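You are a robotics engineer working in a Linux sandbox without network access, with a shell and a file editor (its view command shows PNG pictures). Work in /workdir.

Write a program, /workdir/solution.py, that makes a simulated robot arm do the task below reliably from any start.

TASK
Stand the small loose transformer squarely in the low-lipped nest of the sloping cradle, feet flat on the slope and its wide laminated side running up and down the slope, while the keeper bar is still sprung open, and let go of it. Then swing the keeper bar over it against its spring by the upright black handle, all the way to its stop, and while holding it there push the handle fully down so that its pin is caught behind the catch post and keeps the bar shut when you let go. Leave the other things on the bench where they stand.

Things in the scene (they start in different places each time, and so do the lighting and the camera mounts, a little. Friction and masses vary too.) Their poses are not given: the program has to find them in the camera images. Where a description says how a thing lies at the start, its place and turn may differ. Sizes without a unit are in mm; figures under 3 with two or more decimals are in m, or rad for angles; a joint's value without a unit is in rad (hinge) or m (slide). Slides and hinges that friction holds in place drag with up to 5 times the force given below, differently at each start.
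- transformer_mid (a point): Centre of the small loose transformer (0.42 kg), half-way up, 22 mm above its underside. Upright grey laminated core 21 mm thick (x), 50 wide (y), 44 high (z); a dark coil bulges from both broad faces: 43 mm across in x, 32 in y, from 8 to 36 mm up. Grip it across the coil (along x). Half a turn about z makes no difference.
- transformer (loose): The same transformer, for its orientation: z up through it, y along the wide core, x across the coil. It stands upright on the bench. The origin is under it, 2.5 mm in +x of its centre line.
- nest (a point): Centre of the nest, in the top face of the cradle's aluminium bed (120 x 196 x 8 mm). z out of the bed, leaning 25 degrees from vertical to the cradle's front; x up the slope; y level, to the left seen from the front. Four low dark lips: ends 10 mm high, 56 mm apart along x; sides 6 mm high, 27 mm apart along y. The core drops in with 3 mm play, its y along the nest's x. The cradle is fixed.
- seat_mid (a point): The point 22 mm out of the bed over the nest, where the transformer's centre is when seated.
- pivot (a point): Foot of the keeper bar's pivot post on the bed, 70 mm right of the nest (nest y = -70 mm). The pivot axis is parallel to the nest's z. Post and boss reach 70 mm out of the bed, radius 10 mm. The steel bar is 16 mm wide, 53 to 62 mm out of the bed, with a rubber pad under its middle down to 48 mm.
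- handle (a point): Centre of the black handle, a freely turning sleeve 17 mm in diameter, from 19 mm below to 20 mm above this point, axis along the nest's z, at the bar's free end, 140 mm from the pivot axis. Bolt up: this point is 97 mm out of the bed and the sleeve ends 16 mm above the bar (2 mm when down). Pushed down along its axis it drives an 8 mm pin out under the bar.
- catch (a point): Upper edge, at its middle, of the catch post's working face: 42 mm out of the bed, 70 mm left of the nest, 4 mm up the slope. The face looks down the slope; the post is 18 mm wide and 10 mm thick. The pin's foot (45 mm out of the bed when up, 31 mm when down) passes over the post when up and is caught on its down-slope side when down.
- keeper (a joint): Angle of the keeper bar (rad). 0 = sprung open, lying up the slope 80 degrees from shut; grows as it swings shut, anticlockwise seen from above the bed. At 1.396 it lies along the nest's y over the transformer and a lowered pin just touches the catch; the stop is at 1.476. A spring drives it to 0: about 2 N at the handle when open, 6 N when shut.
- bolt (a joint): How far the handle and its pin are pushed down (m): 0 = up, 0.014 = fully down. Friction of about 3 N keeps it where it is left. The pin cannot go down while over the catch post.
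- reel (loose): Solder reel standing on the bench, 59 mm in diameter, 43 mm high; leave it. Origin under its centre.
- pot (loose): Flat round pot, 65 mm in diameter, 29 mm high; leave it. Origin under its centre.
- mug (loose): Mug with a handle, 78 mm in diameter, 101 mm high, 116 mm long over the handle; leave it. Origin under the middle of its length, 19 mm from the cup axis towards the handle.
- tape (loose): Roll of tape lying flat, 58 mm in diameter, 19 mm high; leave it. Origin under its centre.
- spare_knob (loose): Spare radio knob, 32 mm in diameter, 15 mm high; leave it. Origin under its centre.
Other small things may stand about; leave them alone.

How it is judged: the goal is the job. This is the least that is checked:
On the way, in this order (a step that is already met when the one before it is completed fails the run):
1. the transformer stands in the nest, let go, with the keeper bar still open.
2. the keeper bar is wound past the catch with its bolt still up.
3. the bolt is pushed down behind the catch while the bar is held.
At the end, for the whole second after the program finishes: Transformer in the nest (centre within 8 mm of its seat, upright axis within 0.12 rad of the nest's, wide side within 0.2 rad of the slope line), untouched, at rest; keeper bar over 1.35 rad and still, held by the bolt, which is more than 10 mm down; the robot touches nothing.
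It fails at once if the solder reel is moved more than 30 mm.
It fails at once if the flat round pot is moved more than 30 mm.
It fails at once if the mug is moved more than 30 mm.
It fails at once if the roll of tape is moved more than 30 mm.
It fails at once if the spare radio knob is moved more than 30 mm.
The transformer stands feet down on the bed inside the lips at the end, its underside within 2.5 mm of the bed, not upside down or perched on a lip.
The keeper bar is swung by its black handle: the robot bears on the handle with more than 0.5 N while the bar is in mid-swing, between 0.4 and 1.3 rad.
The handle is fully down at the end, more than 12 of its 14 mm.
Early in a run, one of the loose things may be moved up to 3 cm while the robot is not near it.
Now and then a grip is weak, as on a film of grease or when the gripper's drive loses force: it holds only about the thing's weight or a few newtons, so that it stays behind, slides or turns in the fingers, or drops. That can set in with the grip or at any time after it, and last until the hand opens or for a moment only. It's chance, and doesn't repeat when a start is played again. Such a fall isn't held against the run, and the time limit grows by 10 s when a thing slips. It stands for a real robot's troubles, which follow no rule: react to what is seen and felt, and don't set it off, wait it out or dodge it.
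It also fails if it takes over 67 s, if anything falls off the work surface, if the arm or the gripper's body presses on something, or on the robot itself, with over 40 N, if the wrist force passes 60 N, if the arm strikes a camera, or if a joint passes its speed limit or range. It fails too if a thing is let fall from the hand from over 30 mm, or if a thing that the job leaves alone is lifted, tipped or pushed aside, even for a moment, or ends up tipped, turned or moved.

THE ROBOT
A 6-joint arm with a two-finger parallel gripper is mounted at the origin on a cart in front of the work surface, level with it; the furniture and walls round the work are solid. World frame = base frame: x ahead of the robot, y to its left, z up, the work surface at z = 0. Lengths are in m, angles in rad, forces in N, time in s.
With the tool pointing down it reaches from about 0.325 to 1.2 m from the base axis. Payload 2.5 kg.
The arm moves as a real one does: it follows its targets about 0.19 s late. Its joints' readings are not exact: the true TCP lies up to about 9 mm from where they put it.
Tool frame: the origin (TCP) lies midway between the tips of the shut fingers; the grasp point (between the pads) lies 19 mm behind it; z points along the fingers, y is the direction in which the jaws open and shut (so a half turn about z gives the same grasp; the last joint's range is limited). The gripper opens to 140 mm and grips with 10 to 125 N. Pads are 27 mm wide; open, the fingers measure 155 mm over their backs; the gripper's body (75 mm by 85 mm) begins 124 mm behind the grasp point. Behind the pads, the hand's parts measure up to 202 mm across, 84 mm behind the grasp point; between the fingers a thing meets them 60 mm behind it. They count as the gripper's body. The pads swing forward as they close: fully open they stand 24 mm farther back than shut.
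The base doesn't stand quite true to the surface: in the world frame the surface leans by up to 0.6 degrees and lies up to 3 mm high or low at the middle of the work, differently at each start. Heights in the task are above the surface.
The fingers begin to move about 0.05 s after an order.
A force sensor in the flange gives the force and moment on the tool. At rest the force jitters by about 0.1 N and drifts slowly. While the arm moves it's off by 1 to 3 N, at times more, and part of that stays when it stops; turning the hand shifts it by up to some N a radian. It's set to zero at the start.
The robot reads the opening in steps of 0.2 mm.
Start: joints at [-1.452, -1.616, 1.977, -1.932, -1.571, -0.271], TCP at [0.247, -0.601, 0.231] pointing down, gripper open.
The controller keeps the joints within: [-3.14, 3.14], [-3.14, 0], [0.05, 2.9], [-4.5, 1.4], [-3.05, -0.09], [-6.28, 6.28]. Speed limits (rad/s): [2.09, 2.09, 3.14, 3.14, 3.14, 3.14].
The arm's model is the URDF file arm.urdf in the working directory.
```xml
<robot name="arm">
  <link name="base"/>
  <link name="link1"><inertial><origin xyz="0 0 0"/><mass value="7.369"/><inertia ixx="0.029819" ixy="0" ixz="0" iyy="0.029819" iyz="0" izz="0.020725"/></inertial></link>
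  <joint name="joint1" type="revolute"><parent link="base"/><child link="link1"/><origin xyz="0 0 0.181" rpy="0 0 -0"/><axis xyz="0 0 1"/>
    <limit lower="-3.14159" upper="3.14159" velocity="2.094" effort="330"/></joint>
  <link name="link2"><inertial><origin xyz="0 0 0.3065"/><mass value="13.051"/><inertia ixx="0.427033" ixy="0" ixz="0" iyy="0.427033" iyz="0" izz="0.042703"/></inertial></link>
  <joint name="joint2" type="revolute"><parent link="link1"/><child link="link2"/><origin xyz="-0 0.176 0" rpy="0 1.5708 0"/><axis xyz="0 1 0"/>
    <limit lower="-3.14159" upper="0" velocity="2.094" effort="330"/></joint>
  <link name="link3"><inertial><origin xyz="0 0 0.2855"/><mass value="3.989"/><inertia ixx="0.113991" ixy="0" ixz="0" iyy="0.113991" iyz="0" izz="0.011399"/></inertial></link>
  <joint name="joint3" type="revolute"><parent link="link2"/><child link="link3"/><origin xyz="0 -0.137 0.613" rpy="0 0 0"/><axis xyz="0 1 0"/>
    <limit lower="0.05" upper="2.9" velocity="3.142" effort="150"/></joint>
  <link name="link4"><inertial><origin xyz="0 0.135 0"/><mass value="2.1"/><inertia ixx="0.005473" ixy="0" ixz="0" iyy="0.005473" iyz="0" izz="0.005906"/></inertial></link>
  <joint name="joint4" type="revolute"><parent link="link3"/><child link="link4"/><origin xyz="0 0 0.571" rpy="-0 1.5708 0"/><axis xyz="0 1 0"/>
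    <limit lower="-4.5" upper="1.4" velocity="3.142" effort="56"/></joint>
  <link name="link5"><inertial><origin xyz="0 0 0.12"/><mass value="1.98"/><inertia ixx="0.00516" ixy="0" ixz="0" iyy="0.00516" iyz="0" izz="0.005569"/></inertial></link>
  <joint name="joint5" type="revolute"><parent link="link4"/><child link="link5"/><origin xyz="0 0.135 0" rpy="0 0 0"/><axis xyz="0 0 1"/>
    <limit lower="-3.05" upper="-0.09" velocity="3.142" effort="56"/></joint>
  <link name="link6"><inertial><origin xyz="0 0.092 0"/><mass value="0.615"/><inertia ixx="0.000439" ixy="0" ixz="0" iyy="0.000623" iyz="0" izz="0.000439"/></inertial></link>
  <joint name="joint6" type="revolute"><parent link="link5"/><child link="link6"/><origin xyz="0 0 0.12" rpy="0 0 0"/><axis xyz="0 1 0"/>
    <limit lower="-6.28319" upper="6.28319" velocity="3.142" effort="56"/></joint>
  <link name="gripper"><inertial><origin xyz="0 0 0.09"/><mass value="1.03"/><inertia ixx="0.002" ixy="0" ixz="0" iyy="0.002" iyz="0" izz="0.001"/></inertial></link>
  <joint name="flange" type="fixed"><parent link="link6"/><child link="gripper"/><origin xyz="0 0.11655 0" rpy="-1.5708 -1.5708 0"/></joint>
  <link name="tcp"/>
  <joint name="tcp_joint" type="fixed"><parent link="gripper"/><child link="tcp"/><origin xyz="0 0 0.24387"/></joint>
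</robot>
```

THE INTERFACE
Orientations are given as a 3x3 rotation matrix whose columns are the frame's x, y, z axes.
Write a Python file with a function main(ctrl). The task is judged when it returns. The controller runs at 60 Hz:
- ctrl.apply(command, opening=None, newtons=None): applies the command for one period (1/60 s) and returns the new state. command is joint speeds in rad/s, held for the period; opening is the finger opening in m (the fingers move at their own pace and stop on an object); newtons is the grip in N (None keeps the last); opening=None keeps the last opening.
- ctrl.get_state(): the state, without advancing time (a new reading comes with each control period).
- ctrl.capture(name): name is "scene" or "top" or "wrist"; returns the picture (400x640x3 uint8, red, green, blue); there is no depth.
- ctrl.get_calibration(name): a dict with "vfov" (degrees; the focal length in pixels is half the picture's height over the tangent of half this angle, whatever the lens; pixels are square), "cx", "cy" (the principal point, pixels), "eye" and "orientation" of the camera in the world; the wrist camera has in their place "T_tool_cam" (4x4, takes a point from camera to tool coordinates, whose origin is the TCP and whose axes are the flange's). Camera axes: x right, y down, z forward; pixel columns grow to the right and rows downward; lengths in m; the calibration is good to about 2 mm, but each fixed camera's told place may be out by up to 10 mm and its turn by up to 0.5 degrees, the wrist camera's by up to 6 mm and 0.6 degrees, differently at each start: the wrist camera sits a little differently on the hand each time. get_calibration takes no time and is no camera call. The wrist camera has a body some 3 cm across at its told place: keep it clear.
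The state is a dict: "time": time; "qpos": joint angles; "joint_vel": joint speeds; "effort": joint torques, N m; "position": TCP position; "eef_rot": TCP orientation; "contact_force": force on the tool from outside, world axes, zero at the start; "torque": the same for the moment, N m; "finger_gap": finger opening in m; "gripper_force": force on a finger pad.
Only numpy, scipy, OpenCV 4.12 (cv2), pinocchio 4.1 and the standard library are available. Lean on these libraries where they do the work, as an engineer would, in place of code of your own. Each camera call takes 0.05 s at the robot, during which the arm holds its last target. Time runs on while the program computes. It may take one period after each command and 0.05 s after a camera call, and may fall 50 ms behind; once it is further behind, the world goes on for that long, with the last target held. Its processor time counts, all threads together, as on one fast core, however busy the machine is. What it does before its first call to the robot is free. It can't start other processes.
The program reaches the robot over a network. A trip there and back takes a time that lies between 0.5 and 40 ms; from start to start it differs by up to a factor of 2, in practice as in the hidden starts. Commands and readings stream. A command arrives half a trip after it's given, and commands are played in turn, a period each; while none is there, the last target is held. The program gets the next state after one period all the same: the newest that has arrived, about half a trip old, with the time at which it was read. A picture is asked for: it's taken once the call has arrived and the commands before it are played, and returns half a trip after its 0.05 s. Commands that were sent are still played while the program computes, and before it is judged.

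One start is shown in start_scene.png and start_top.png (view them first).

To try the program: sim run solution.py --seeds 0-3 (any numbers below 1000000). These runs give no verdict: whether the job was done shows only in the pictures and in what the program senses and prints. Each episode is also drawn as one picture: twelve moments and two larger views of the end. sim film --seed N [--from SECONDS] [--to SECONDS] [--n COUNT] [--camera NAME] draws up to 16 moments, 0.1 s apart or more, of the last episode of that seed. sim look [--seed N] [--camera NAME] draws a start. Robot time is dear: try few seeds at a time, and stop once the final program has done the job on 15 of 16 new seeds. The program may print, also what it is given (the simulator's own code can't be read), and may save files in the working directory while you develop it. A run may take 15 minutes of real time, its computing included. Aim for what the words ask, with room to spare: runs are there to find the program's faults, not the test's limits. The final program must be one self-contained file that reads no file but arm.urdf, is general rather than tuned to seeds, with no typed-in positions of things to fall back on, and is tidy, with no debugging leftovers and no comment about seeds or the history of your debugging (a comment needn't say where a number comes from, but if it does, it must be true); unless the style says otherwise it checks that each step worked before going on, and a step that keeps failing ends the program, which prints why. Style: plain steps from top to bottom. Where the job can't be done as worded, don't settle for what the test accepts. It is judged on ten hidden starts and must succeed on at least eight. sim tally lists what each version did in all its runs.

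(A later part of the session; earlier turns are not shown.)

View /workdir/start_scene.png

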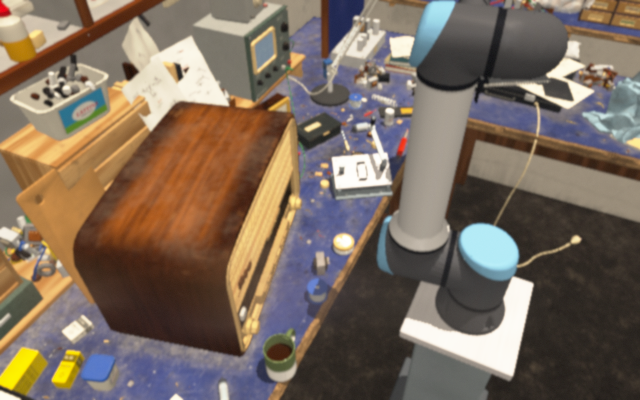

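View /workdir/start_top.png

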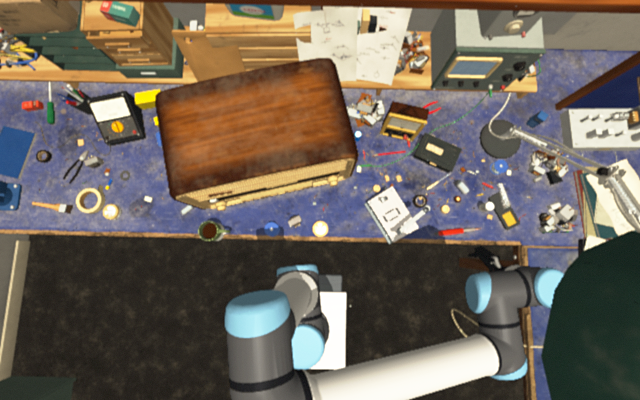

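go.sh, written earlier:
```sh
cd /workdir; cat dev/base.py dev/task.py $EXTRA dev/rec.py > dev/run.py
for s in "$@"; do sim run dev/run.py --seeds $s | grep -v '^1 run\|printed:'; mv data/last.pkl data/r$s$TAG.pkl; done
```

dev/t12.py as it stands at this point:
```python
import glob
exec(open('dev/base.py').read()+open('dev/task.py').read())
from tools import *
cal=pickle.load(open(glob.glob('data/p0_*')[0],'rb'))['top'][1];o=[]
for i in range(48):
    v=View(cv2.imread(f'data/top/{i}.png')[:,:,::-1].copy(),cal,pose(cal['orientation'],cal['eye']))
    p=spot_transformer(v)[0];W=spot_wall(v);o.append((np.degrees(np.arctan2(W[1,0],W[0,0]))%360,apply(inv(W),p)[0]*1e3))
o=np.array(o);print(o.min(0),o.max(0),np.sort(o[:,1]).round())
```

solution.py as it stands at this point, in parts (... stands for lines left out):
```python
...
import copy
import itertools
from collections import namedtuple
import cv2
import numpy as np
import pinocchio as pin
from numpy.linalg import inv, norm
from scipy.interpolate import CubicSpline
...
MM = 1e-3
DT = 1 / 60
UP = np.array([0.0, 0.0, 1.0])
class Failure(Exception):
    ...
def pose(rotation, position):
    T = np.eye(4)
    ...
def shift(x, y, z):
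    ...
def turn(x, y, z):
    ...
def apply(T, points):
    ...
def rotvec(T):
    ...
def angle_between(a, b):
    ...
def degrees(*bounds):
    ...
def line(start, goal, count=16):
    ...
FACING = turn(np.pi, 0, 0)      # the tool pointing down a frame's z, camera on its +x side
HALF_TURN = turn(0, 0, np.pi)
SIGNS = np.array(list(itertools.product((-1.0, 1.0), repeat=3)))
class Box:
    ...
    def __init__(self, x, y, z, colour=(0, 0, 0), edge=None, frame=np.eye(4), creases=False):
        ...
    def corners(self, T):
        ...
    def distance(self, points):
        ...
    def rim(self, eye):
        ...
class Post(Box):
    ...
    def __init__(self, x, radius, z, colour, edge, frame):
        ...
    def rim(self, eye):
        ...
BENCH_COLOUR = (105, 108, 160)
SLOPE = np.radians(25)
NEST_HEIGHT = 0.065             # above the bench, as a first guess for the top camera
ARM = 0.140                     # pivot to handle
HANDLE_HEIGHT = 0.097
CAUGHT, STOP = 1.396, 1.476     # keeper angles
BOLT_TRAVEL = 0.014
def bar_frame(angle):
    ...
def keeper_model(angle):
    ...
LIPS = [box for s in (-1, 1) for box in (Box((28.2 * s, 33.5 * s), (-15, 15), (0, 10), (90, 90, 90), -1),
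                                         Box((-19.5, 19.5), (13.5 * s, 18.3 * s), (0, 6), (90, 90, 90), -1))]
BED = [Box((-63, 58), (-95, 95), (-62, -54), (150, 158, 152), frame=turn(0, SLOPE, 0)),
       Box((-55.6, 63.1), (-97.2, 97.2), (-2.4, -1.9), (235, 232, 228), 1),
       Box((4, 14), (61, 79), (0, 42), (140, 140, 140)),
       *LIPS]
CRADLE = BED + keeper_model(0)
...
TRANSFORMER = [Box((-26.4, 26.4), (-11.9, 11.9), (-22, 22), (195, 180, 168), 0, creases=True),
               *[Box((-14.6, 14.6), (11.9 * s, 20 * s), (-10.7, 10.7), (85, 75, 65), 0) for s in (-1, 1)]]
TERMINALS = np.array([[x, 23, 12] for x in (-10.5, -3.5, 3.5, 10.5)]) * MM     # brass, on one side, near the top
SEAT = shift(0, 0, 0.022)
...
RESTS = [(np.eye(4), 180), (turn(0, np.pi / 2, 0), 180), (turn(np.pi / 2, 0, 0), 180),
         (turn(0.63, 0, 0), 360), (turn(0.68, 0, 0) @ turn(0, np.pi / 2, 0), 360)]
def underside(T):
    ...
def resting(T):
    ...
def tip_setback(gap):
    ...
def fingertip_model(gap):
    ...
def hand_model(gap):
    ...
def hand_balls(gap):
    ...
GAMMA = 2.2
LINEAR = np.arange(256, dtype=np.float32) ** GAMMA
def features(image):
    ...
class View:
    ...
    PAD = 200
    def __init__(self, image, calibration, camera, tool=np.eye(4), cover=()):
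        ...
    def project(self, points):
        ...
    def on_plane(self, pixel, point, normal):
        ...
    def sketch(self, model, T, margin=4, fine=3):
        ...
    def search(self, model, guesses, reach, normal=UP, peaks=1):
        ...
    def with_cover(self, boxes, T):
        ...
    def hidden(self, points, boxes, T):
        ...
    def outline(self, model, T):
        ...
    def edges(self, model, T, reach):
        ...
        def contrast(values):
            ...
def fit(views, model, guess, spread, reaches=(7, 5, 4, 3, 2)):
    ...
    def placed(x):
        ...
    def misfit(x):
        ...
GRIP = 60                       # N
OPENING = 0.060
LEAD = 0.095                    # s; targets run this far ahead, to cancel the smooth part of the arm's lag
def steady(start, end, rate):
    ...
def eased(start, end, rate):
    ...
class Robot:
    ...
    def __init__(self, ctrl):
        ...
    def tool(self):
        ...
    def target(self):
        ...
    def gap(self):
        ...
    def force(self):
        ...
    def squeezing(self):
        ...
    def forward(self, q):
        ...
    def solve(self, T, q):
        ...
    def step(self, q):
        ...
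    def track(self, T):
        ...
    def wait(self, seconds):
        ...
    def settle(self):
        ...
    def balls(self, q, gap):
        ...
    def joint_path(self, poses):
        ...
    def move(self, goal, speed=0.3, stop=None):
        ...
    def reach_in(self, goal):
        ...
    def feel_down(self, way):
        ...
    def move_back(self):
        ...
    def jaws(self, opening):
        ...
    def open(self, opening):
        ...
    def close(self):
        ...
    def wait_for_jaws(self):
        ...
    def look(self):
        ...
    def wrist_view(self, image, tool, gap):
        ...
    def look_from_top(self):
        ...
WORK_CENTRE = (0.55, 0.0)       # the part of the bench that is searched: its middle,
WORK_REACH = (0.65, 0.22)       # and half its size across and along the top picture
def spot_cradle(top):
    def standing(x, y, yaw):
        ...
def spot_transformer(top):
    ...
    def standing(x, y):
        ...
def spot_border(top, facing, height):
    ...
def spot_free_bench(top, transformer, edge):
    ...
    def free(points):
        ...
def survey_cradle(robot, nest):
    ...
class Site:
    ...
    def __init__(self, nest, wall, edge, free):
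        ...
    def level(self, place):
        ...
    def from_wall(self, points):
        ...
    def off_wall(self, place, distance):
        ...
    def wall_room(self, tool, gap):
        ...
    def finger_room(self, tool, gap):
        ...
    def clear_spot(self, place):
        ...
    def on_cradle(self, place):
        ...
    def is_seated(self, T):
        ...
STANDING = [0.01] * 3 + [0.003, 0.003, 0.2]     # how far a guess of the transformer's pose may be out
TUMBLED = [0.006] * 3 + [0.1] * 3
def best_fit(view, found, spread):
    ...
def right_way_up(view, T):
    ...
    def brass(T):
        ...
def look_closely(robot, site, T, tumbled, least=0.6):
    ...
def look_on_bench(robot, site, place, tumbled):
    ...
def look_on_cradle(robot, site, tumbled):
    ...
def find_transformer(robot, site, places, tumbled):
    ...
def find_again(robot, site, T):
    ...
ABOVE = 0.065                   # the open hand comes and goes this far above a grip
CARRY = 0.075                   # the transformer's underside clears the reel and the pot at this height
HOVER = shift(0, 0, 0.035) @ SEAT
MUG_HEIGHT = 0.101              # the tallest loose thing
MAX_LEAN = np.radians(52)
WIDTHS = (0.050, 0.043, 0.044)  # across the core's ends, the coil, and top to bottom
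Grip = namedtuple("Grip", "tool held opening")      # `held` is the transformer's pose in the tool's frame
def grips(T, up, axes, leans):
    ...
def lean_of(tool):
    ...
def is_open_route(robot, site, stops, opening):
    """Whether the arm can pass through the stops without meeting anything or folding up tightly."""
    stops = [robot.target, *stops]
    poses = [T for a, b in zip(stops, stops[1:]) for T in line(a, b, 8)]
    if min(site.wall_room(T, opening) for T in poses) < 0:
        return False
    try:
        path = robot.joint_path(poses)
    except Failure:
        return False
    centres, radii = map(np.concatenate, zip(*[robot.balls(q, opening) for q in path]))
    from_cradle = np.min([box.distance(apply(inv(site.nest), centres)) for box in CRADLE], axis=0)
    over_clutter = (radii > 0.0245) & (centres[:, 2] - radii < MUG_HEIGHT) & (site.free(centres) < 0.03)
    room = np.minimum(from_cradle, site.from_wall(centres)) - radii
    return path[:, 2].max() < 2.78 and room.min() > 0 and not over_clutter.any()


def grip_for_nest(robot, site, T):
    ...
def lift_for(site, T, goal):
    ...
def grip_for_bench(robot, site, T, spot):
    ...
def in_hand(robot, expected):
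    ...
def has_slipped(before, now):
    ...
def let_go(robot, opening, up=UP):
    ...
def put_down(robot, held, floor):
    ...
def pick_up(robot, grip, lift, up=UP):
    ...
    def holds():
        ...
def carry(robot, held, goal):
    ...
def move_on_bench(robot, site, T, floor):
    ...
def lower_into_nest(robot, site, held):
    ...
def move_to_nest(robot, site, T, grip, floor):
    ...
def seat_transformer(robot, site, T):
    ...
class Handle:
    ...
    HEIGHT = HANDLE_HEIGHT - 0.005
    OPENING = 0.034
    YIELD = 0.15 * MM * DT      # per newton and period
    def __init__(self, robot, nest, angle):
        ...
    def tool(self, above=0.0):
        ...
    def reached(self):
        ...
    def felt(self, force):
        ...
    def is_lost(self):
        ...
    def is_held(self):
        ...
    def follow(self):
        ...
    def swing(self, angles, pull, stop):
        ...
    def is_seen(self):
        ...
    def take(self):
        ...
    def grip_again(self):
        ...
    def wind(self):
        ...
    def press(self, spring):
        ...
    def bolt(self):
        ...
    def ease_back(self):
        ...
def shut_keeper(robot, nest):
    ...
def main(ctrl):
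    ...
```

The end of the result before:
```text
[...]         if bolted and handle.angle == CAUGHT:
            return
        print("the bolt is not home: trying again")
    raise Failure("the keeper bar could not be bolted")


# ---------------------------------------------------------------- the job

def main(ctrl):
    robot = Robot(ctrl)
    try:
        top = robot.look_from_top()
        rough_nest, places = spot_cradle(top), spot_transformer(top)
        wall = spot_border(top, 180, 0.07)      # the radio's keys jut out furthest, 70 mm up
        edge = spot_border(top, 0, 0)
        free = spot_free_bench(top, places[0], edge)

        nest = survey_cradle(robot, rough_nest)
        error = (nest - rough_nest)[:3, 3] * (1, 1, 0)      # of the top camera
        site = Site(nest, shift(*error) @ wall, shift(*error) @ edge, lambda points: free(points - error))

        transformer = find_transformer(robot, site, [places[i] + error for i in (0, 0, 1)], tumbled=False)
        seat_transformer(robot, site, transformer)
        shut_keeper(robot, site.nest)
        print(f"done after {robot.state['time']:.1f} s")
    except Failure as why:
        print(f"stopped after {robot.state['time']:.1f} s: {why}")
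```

```bash
cd /workdir && python - <<'E'
p='dev/task.py'
s=open(p).read()
s=s.replace("""    over_clutter = (radii > 0.0245) & (centres[:, 2] - radii < MUG_HEIGHT) & (site.free(centres) < 0.03)
""","""    bulky = radii > 24 * MM     # all but the fingers
    over_clutter = bulky & (centres[:, 2] - radii < MUG_HEIGHT) & (site.free(centres) < 0.03)
""")
open(p,'w').write(s)
E
python -c "
import numpy as np
print((np.array([24,25])*1e-3)>24*1e-3)"
cat dev/base.py dev/task.py | grep -v '#DBG' > solution.py && awk 'length>125' solution.py; cat dev/go.sh; sim run solution.py --seeds 100-103
```

```text
[False  True]
    fingers = [ball for s in (-1, 1) for ball in ((0, s * half, -12, 14), (0, s * (half + 24), -85, 24), (0, s * 48, -150, 24))]
cd /workdir; cat dev/base.py dev/task.py $EXTRA dev/rec.py > dev/run.py
for s in "$@"; do sim run dev/run.py --seeds $s | grep -v '^1 run\|printed:' | sed 's/np.float64//g; s/array//g; s/\([0-9]\.[0-9]\{4\}\)[0-9]*/\1/g'; mv data/last.pkl data/r$s$TAG.pkl; done
seed 100: ran (33.97 s, 0.66 s of it while the program computed)
  peaks (forces smoothed over 0.04 s; joint_speed as a share of its limit): {'wrist_N': 31.31, 'joint_speed': 0.7}
  printed:
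    the transformer is seated, seen (-2.7, -0.3) mm off centre and tilted 0.9 degrees
    the bar is at its stop, felt at 1.485 rad
    the bolt is at its end, felt after 15.1 mm
    the catch holds the pin, felt at 1.393 rad
    done after 32.6 s
seed 101: ran (35.06 s, 0.72 s of it while the program computed)
  peaks (forces smoothed over 0.04 s; joint_speed as a share of its limit): {'wrist_N': 32.36, 'joint_speed': 0.71}
  printed:
    the transformer is seated, seen (-0.9, -0.6) mm off centre and tilted 2.1 degrees
    the bar is at its stop, felt at 1.493 rad
    the bolt is at its end, felt after 14.8 mm
    the catch holds the pin, felt at 1.398 rad
    done after 33.7 s
seed 102: ran (37.55 s, 0.74 s of it while the program computed)
  peaks (forces smoothed over 0.04 s; joint_speed as a share of its limit): {'wrist_N': 32.22, 'joint_speed': 0.71}
  printed:
    the transformer did not go down between the lips
    the transformer is seated, seen (0.1, -0.1) mm off centre and tilted 1.7 degrees
    the bar is at its stop, felt at 1.484 rad
    the bolt is at its end, felt after 14.9 mm
    the catch holds the pin, felt at 1.389 rad
    done after 36.2 s
seed 103: ran (35.35 s, 0.53 s of it while the program computed)
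  peaks (forces smoothed over 0.04 s; joint_speed as a share of its limit): {'wrist_N': 32.97, 'joint_speed': 0.71}
  printed:
    the transformer is seated, seen (-0.4, -0.1) mm off centre and tilted 1.9 degrees
    the bar is at its stop, felt at 1.487 rad
    the bolt is at its end, felt after 14.6 mm
    the catch holds the pin, felt at 1.392 rad
    done after 34.0 s
seed 100 drawn, picture: /workdir/pics/film_28_100.png
seed 101 drawn, picture: /workdir/pics/film_28_101.png
seed 102 drawn, picture: /workdir/pics/film_28_102.png
seed 103 drawn, picture: /workdir/pics/film_28_103.png
4 run
```

View /workdir/pics/film_28_100.png

View /workdir/pics/film_28_101.png

View /workdir/pics/film_28_102.png

View /workdir/pics/film_28_103.png

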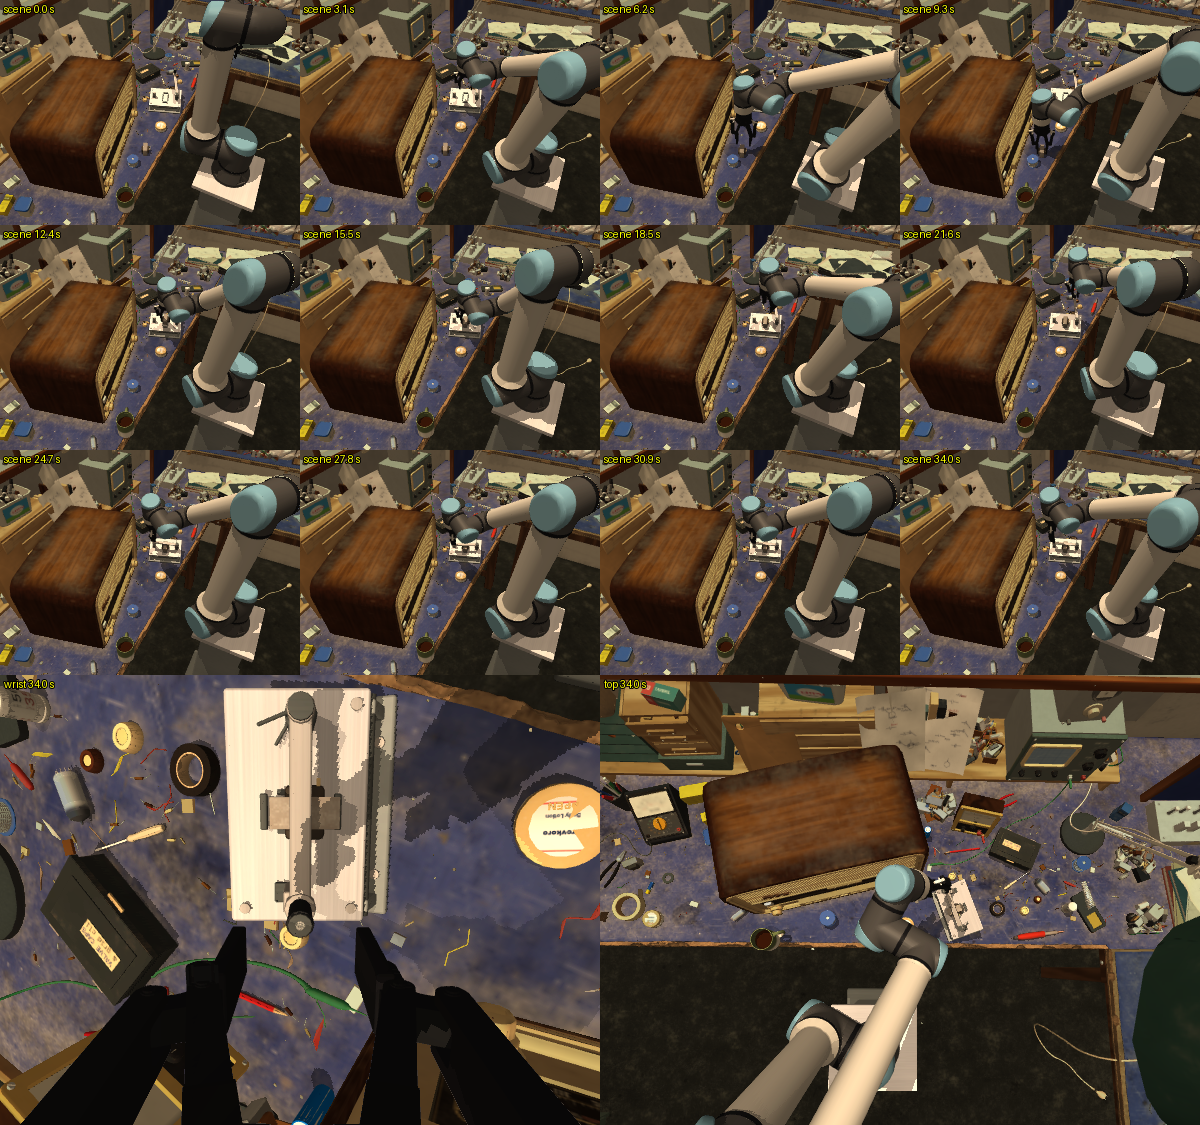

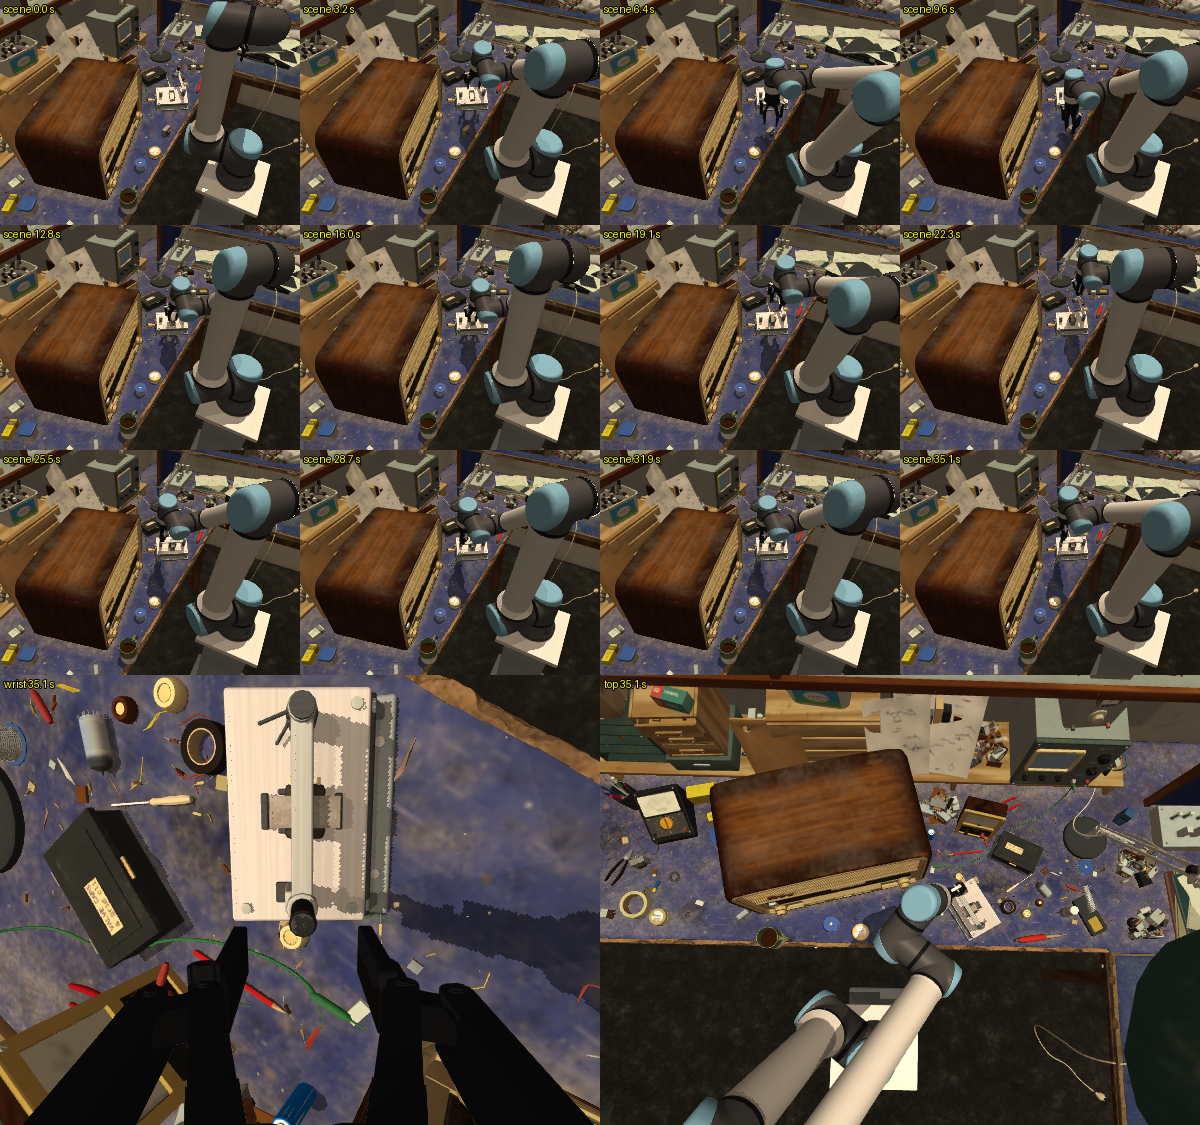

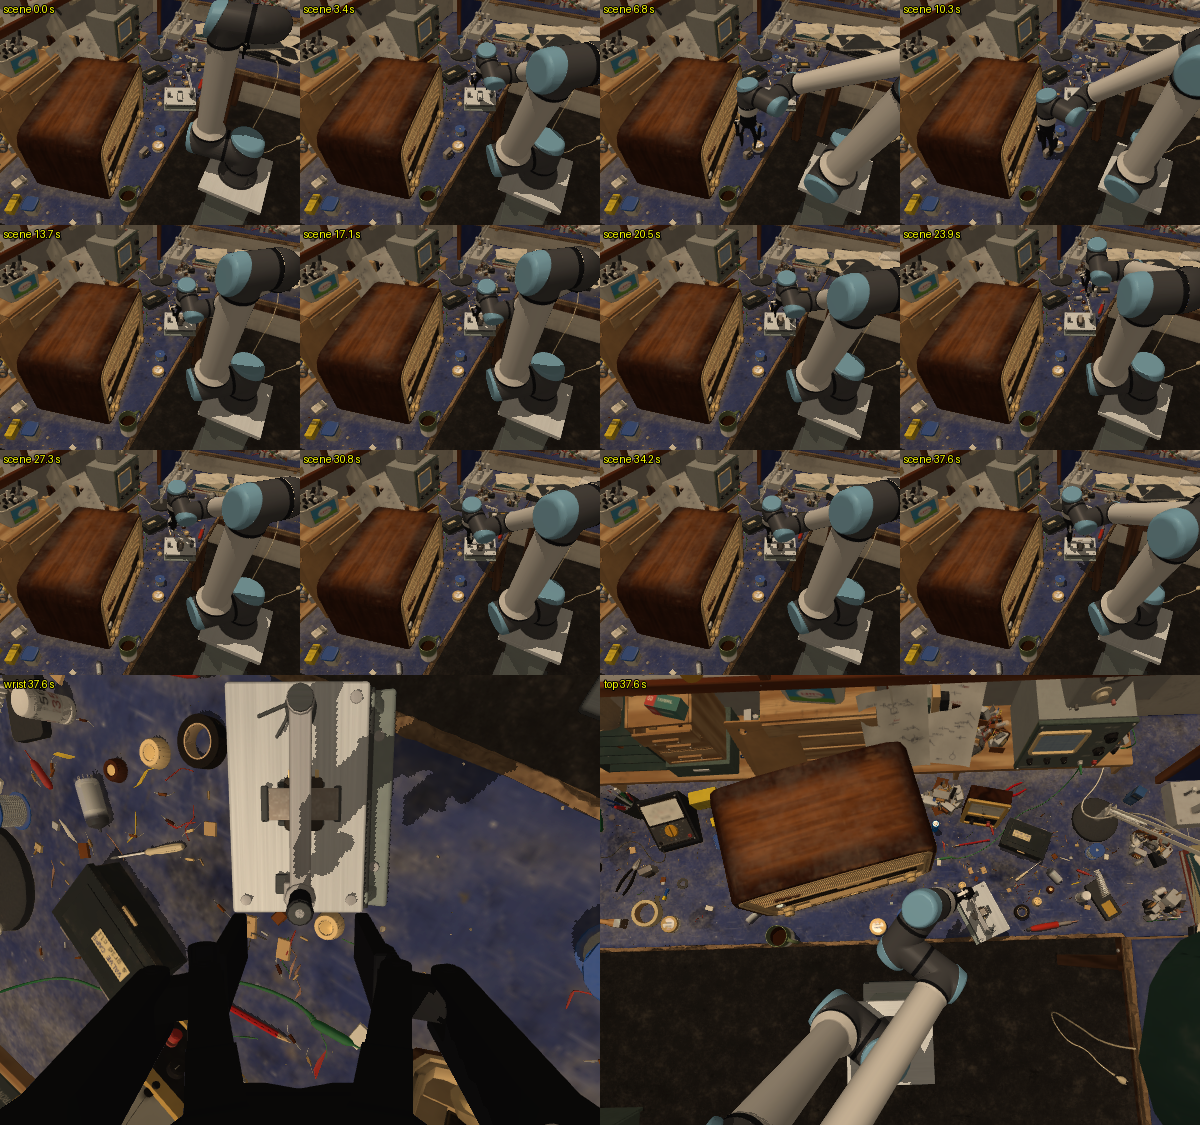

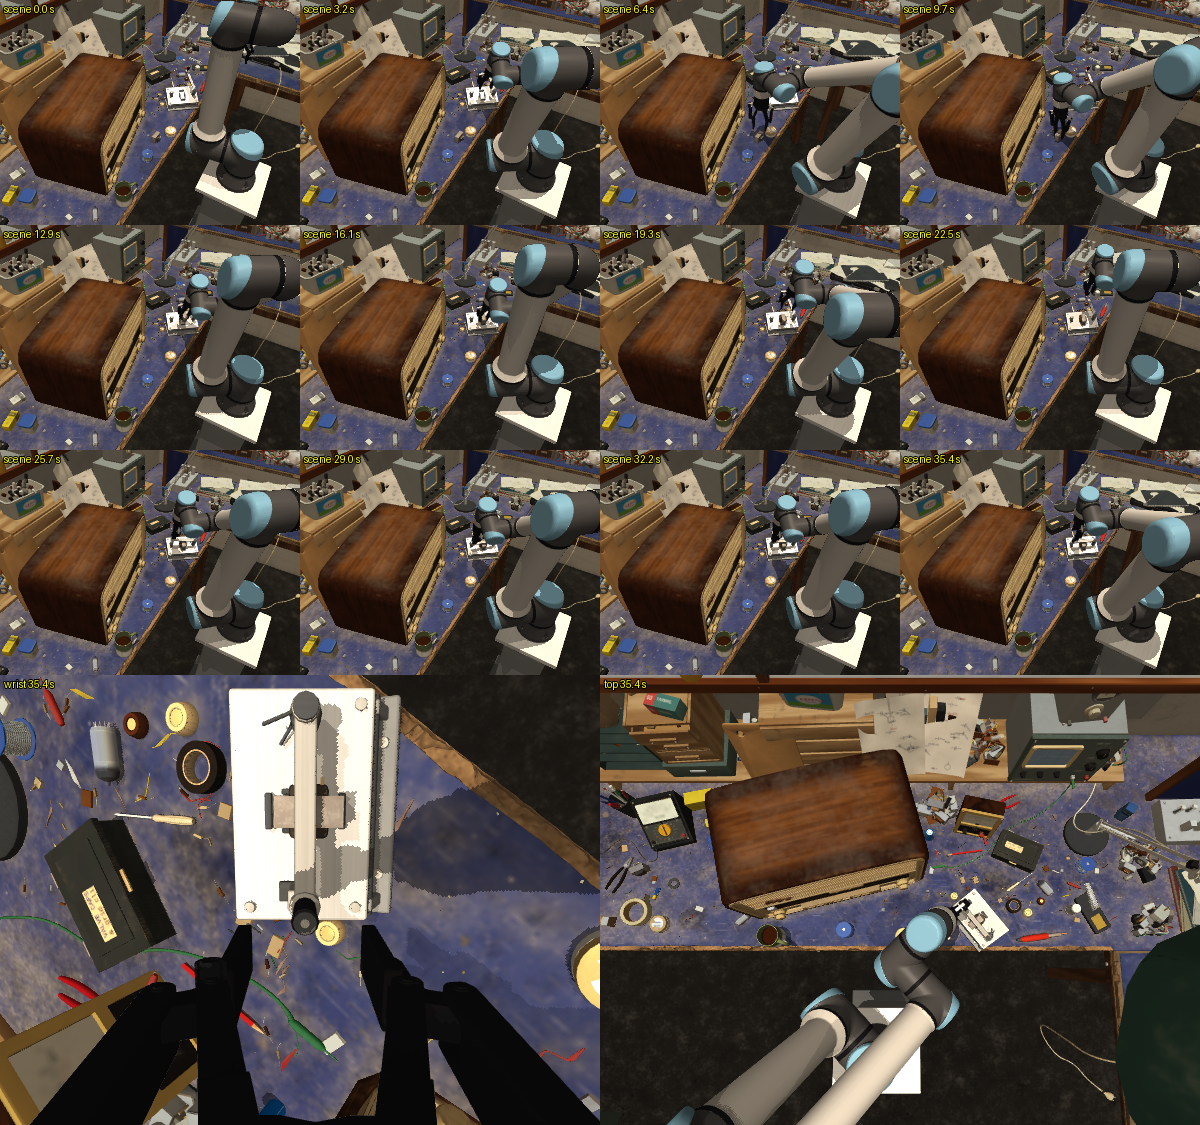

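```bash
cd /workdir && bash dev/go.sh 102; grep -n '#DBG' dev/task.py dev/base.py | cut -c1-220; cat dev/rec.py
```

```text
seed 102: ran (35.53 s, 0.77 s of it while the program computed)
  peaks (forces smoothed over 0.04 s; joint_speed as a share of its limit): {'wrist_N': 32.87, 'joint_speed': 0.71}
      fingers [ 1.51 -1.56  3.49] 0.6296
      nest [ 455.38 -350.62   60.98] [-65.36 -24.53  -0.45] 0.7699
      wall 564.0557
      far 5.4 [0.68, 0.39, 0.31, 0.23] [446.22 101.1   19.76] [79.52 -0.01 -0.02] 0.9787
      near 6.6 [446.92 101.33  18.86] [79.8  -0.01 -0.01] 0.86 wall 89
      held 9.5 [-0.43  0.01 12.35] [-0.3   0.21 -0.39] 0.98 gap 39.9 g 57
      held 10.2 [-0.57  0.07 11.86] [-0.31  0.05 -0.56] 0.96 gap 39.5 g 59
      held 11.1 [-0.6   0.05 11.79] [-0.3   0.08 -0.64] 0.97 gap 39.5 g 59
      held 13.0 [-0.83  0.03 11.08] [-0.18  0.15 -0.64] 0.99 gap 39.5 g 59
      nest again [ 0.16  1.   -0.86] [-0.08  0.   -0.  ] 0.8118
      held 17.1 [-0.96 -0.03 10.99] [-0.23  0.47 -0.78] 0.82 gap 39.5 g 60
      at touch [-0.7  -0.12  1.28] [-0.04  0.36 -0.15]
      on cradle [ 0.01 -0.42  3.8 ] [-0.52 -1.52  0.79] 0.9148
    the transformer is seated, seen (0.0, -0.4) mm off centre and tilted 1.7 degrees
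      keeper look 0.0 [-0.37  1.45  2.15] [-0.26  0.02  0.14] 0.78 bar 0.71
      taken [-1.6  -1.28  4.31]
      swung -0.7377 1.5796 [-9.5  -6.9  -5.61] 26.7333
    the bar is at its stop, felt at 1.484 rad
    the bolt is at its end, felt after 14.8 mm
      pressed ((1.4791), (-0.0135)) -1.5092
    the catch holds the pin, felt at 1.390 rad
      keeper look 1.396 [-1.04 -0.94  0.36] [-0.06  0.26  0.02] 0.75 bar 0.69
    done after 34.1 s
seed 102 drawn, picture: /workdir/pics/film_29_102.png
dev/task.py:88:    print('  fingers',error[:3,3]*1e3,share) #DBG
dev/task.py:95:    print('  nest',show(nest),share) #DBG
dev/task.py:163:    print('  brass',[round(brass(T@turn(*np.pi*a))) for a in np.eye(4,3)]) #DBG
dev/task.py:173:    print('  near %.1f'%robot.state['time'],show(T),share,'wall %.0f'%(site.from_wall(T[:3,3])*1e3)) #DBG
dev/task.py:188:    print('  far %.1f'%robot.state['time'],[round(f[0],2) for f in found[:4]],show(T),share) #DBG
dev/task.py:203:    print('  on cradle',show(inv(site.nest@SEAT)@T),share) #DBG
dev/task.py:338:    print('  held %.1f'%robot.state['time'],show(FACING@inv(view.tool)@T),'%.2f gap %.1f g %.0f'%(share,robot.gap*1e3,robot.state['gripper_force'])) #DBG
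dev/task.py:402:    print('  bench grip',show(grip.tool),'to',show(goal),'tool',show(goal@inv(grip.held))) #DBG
dev/task.py:430:        print('  nest again',show(inv(site.nest)@nest),share) #DBG
dev/task.py:438:        print('  at touch',show(inv(site.nest@SEAT)@robot.tool@held)) #DBG
dev/task.py:553:        print('  keeper look',self.angle,show(inv(self.nest)@nest),'%.2f bar %.2f'%(_,fit([view], keeper[:4], nest, [0.001] * 6, (3, 2))[1])) #DBG
dev/task.py:562:        print('  taken',self.felt(self.robot.force)) #DBG
dev/task.py:584:                print('  swung',self.out*1e3,self.up*1e3,self.felt(self.robot.force),self.robot.state['time']) #DBG
dev/task.py:604:                print('  pressed',self.reached(),onwards-spring) #DBG
dev/task.py:674:        KEEP.update(nest=nest, mount=robot.mount); print('  wall',(site.wall[0,3]+.24*site.wall[1,3])*1e3) #DBG
import pickle,time,traceback
from scipy.spatial.transform import Rotation as _Rot
np.set_printoptions(precision=2,suppress=True,linewidth=200)
def show(T): return '%s %s'%(T[:3,3]*1e3,_Rot.from_matrix(T[:3,:3]).as_euler('ZYX',degrees=True))
KEEP={}
class Rec:
    def __init__(s,c): s.c=c;s.log=[];s.shots=[];s.cal={n:c.get_calibration(n) for n in('wrist','top','scene')}
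    def apply(s,v,**k):
        st=s.c.apply(v,**k);s.log.append((v,k,st));return st
    def get_state(s): return s.c.get_state()
    def get_calibration(s,n): return s.c.get_calibration(n)
    def capture(s,n):
        im=s.c.capture(n);s.shots.append((n,im,s.c.get_state(),len(s.log)));return im
_main=main
def main(ctrl):
    r=Rec(ctrl)
    try: _main(r)
    except Exception: print(traceback.format_exc())
    pickle.dump((r.log,r.shots,r.cal,KEEP),open('/workdir/data/last.pkl','wb'))
```

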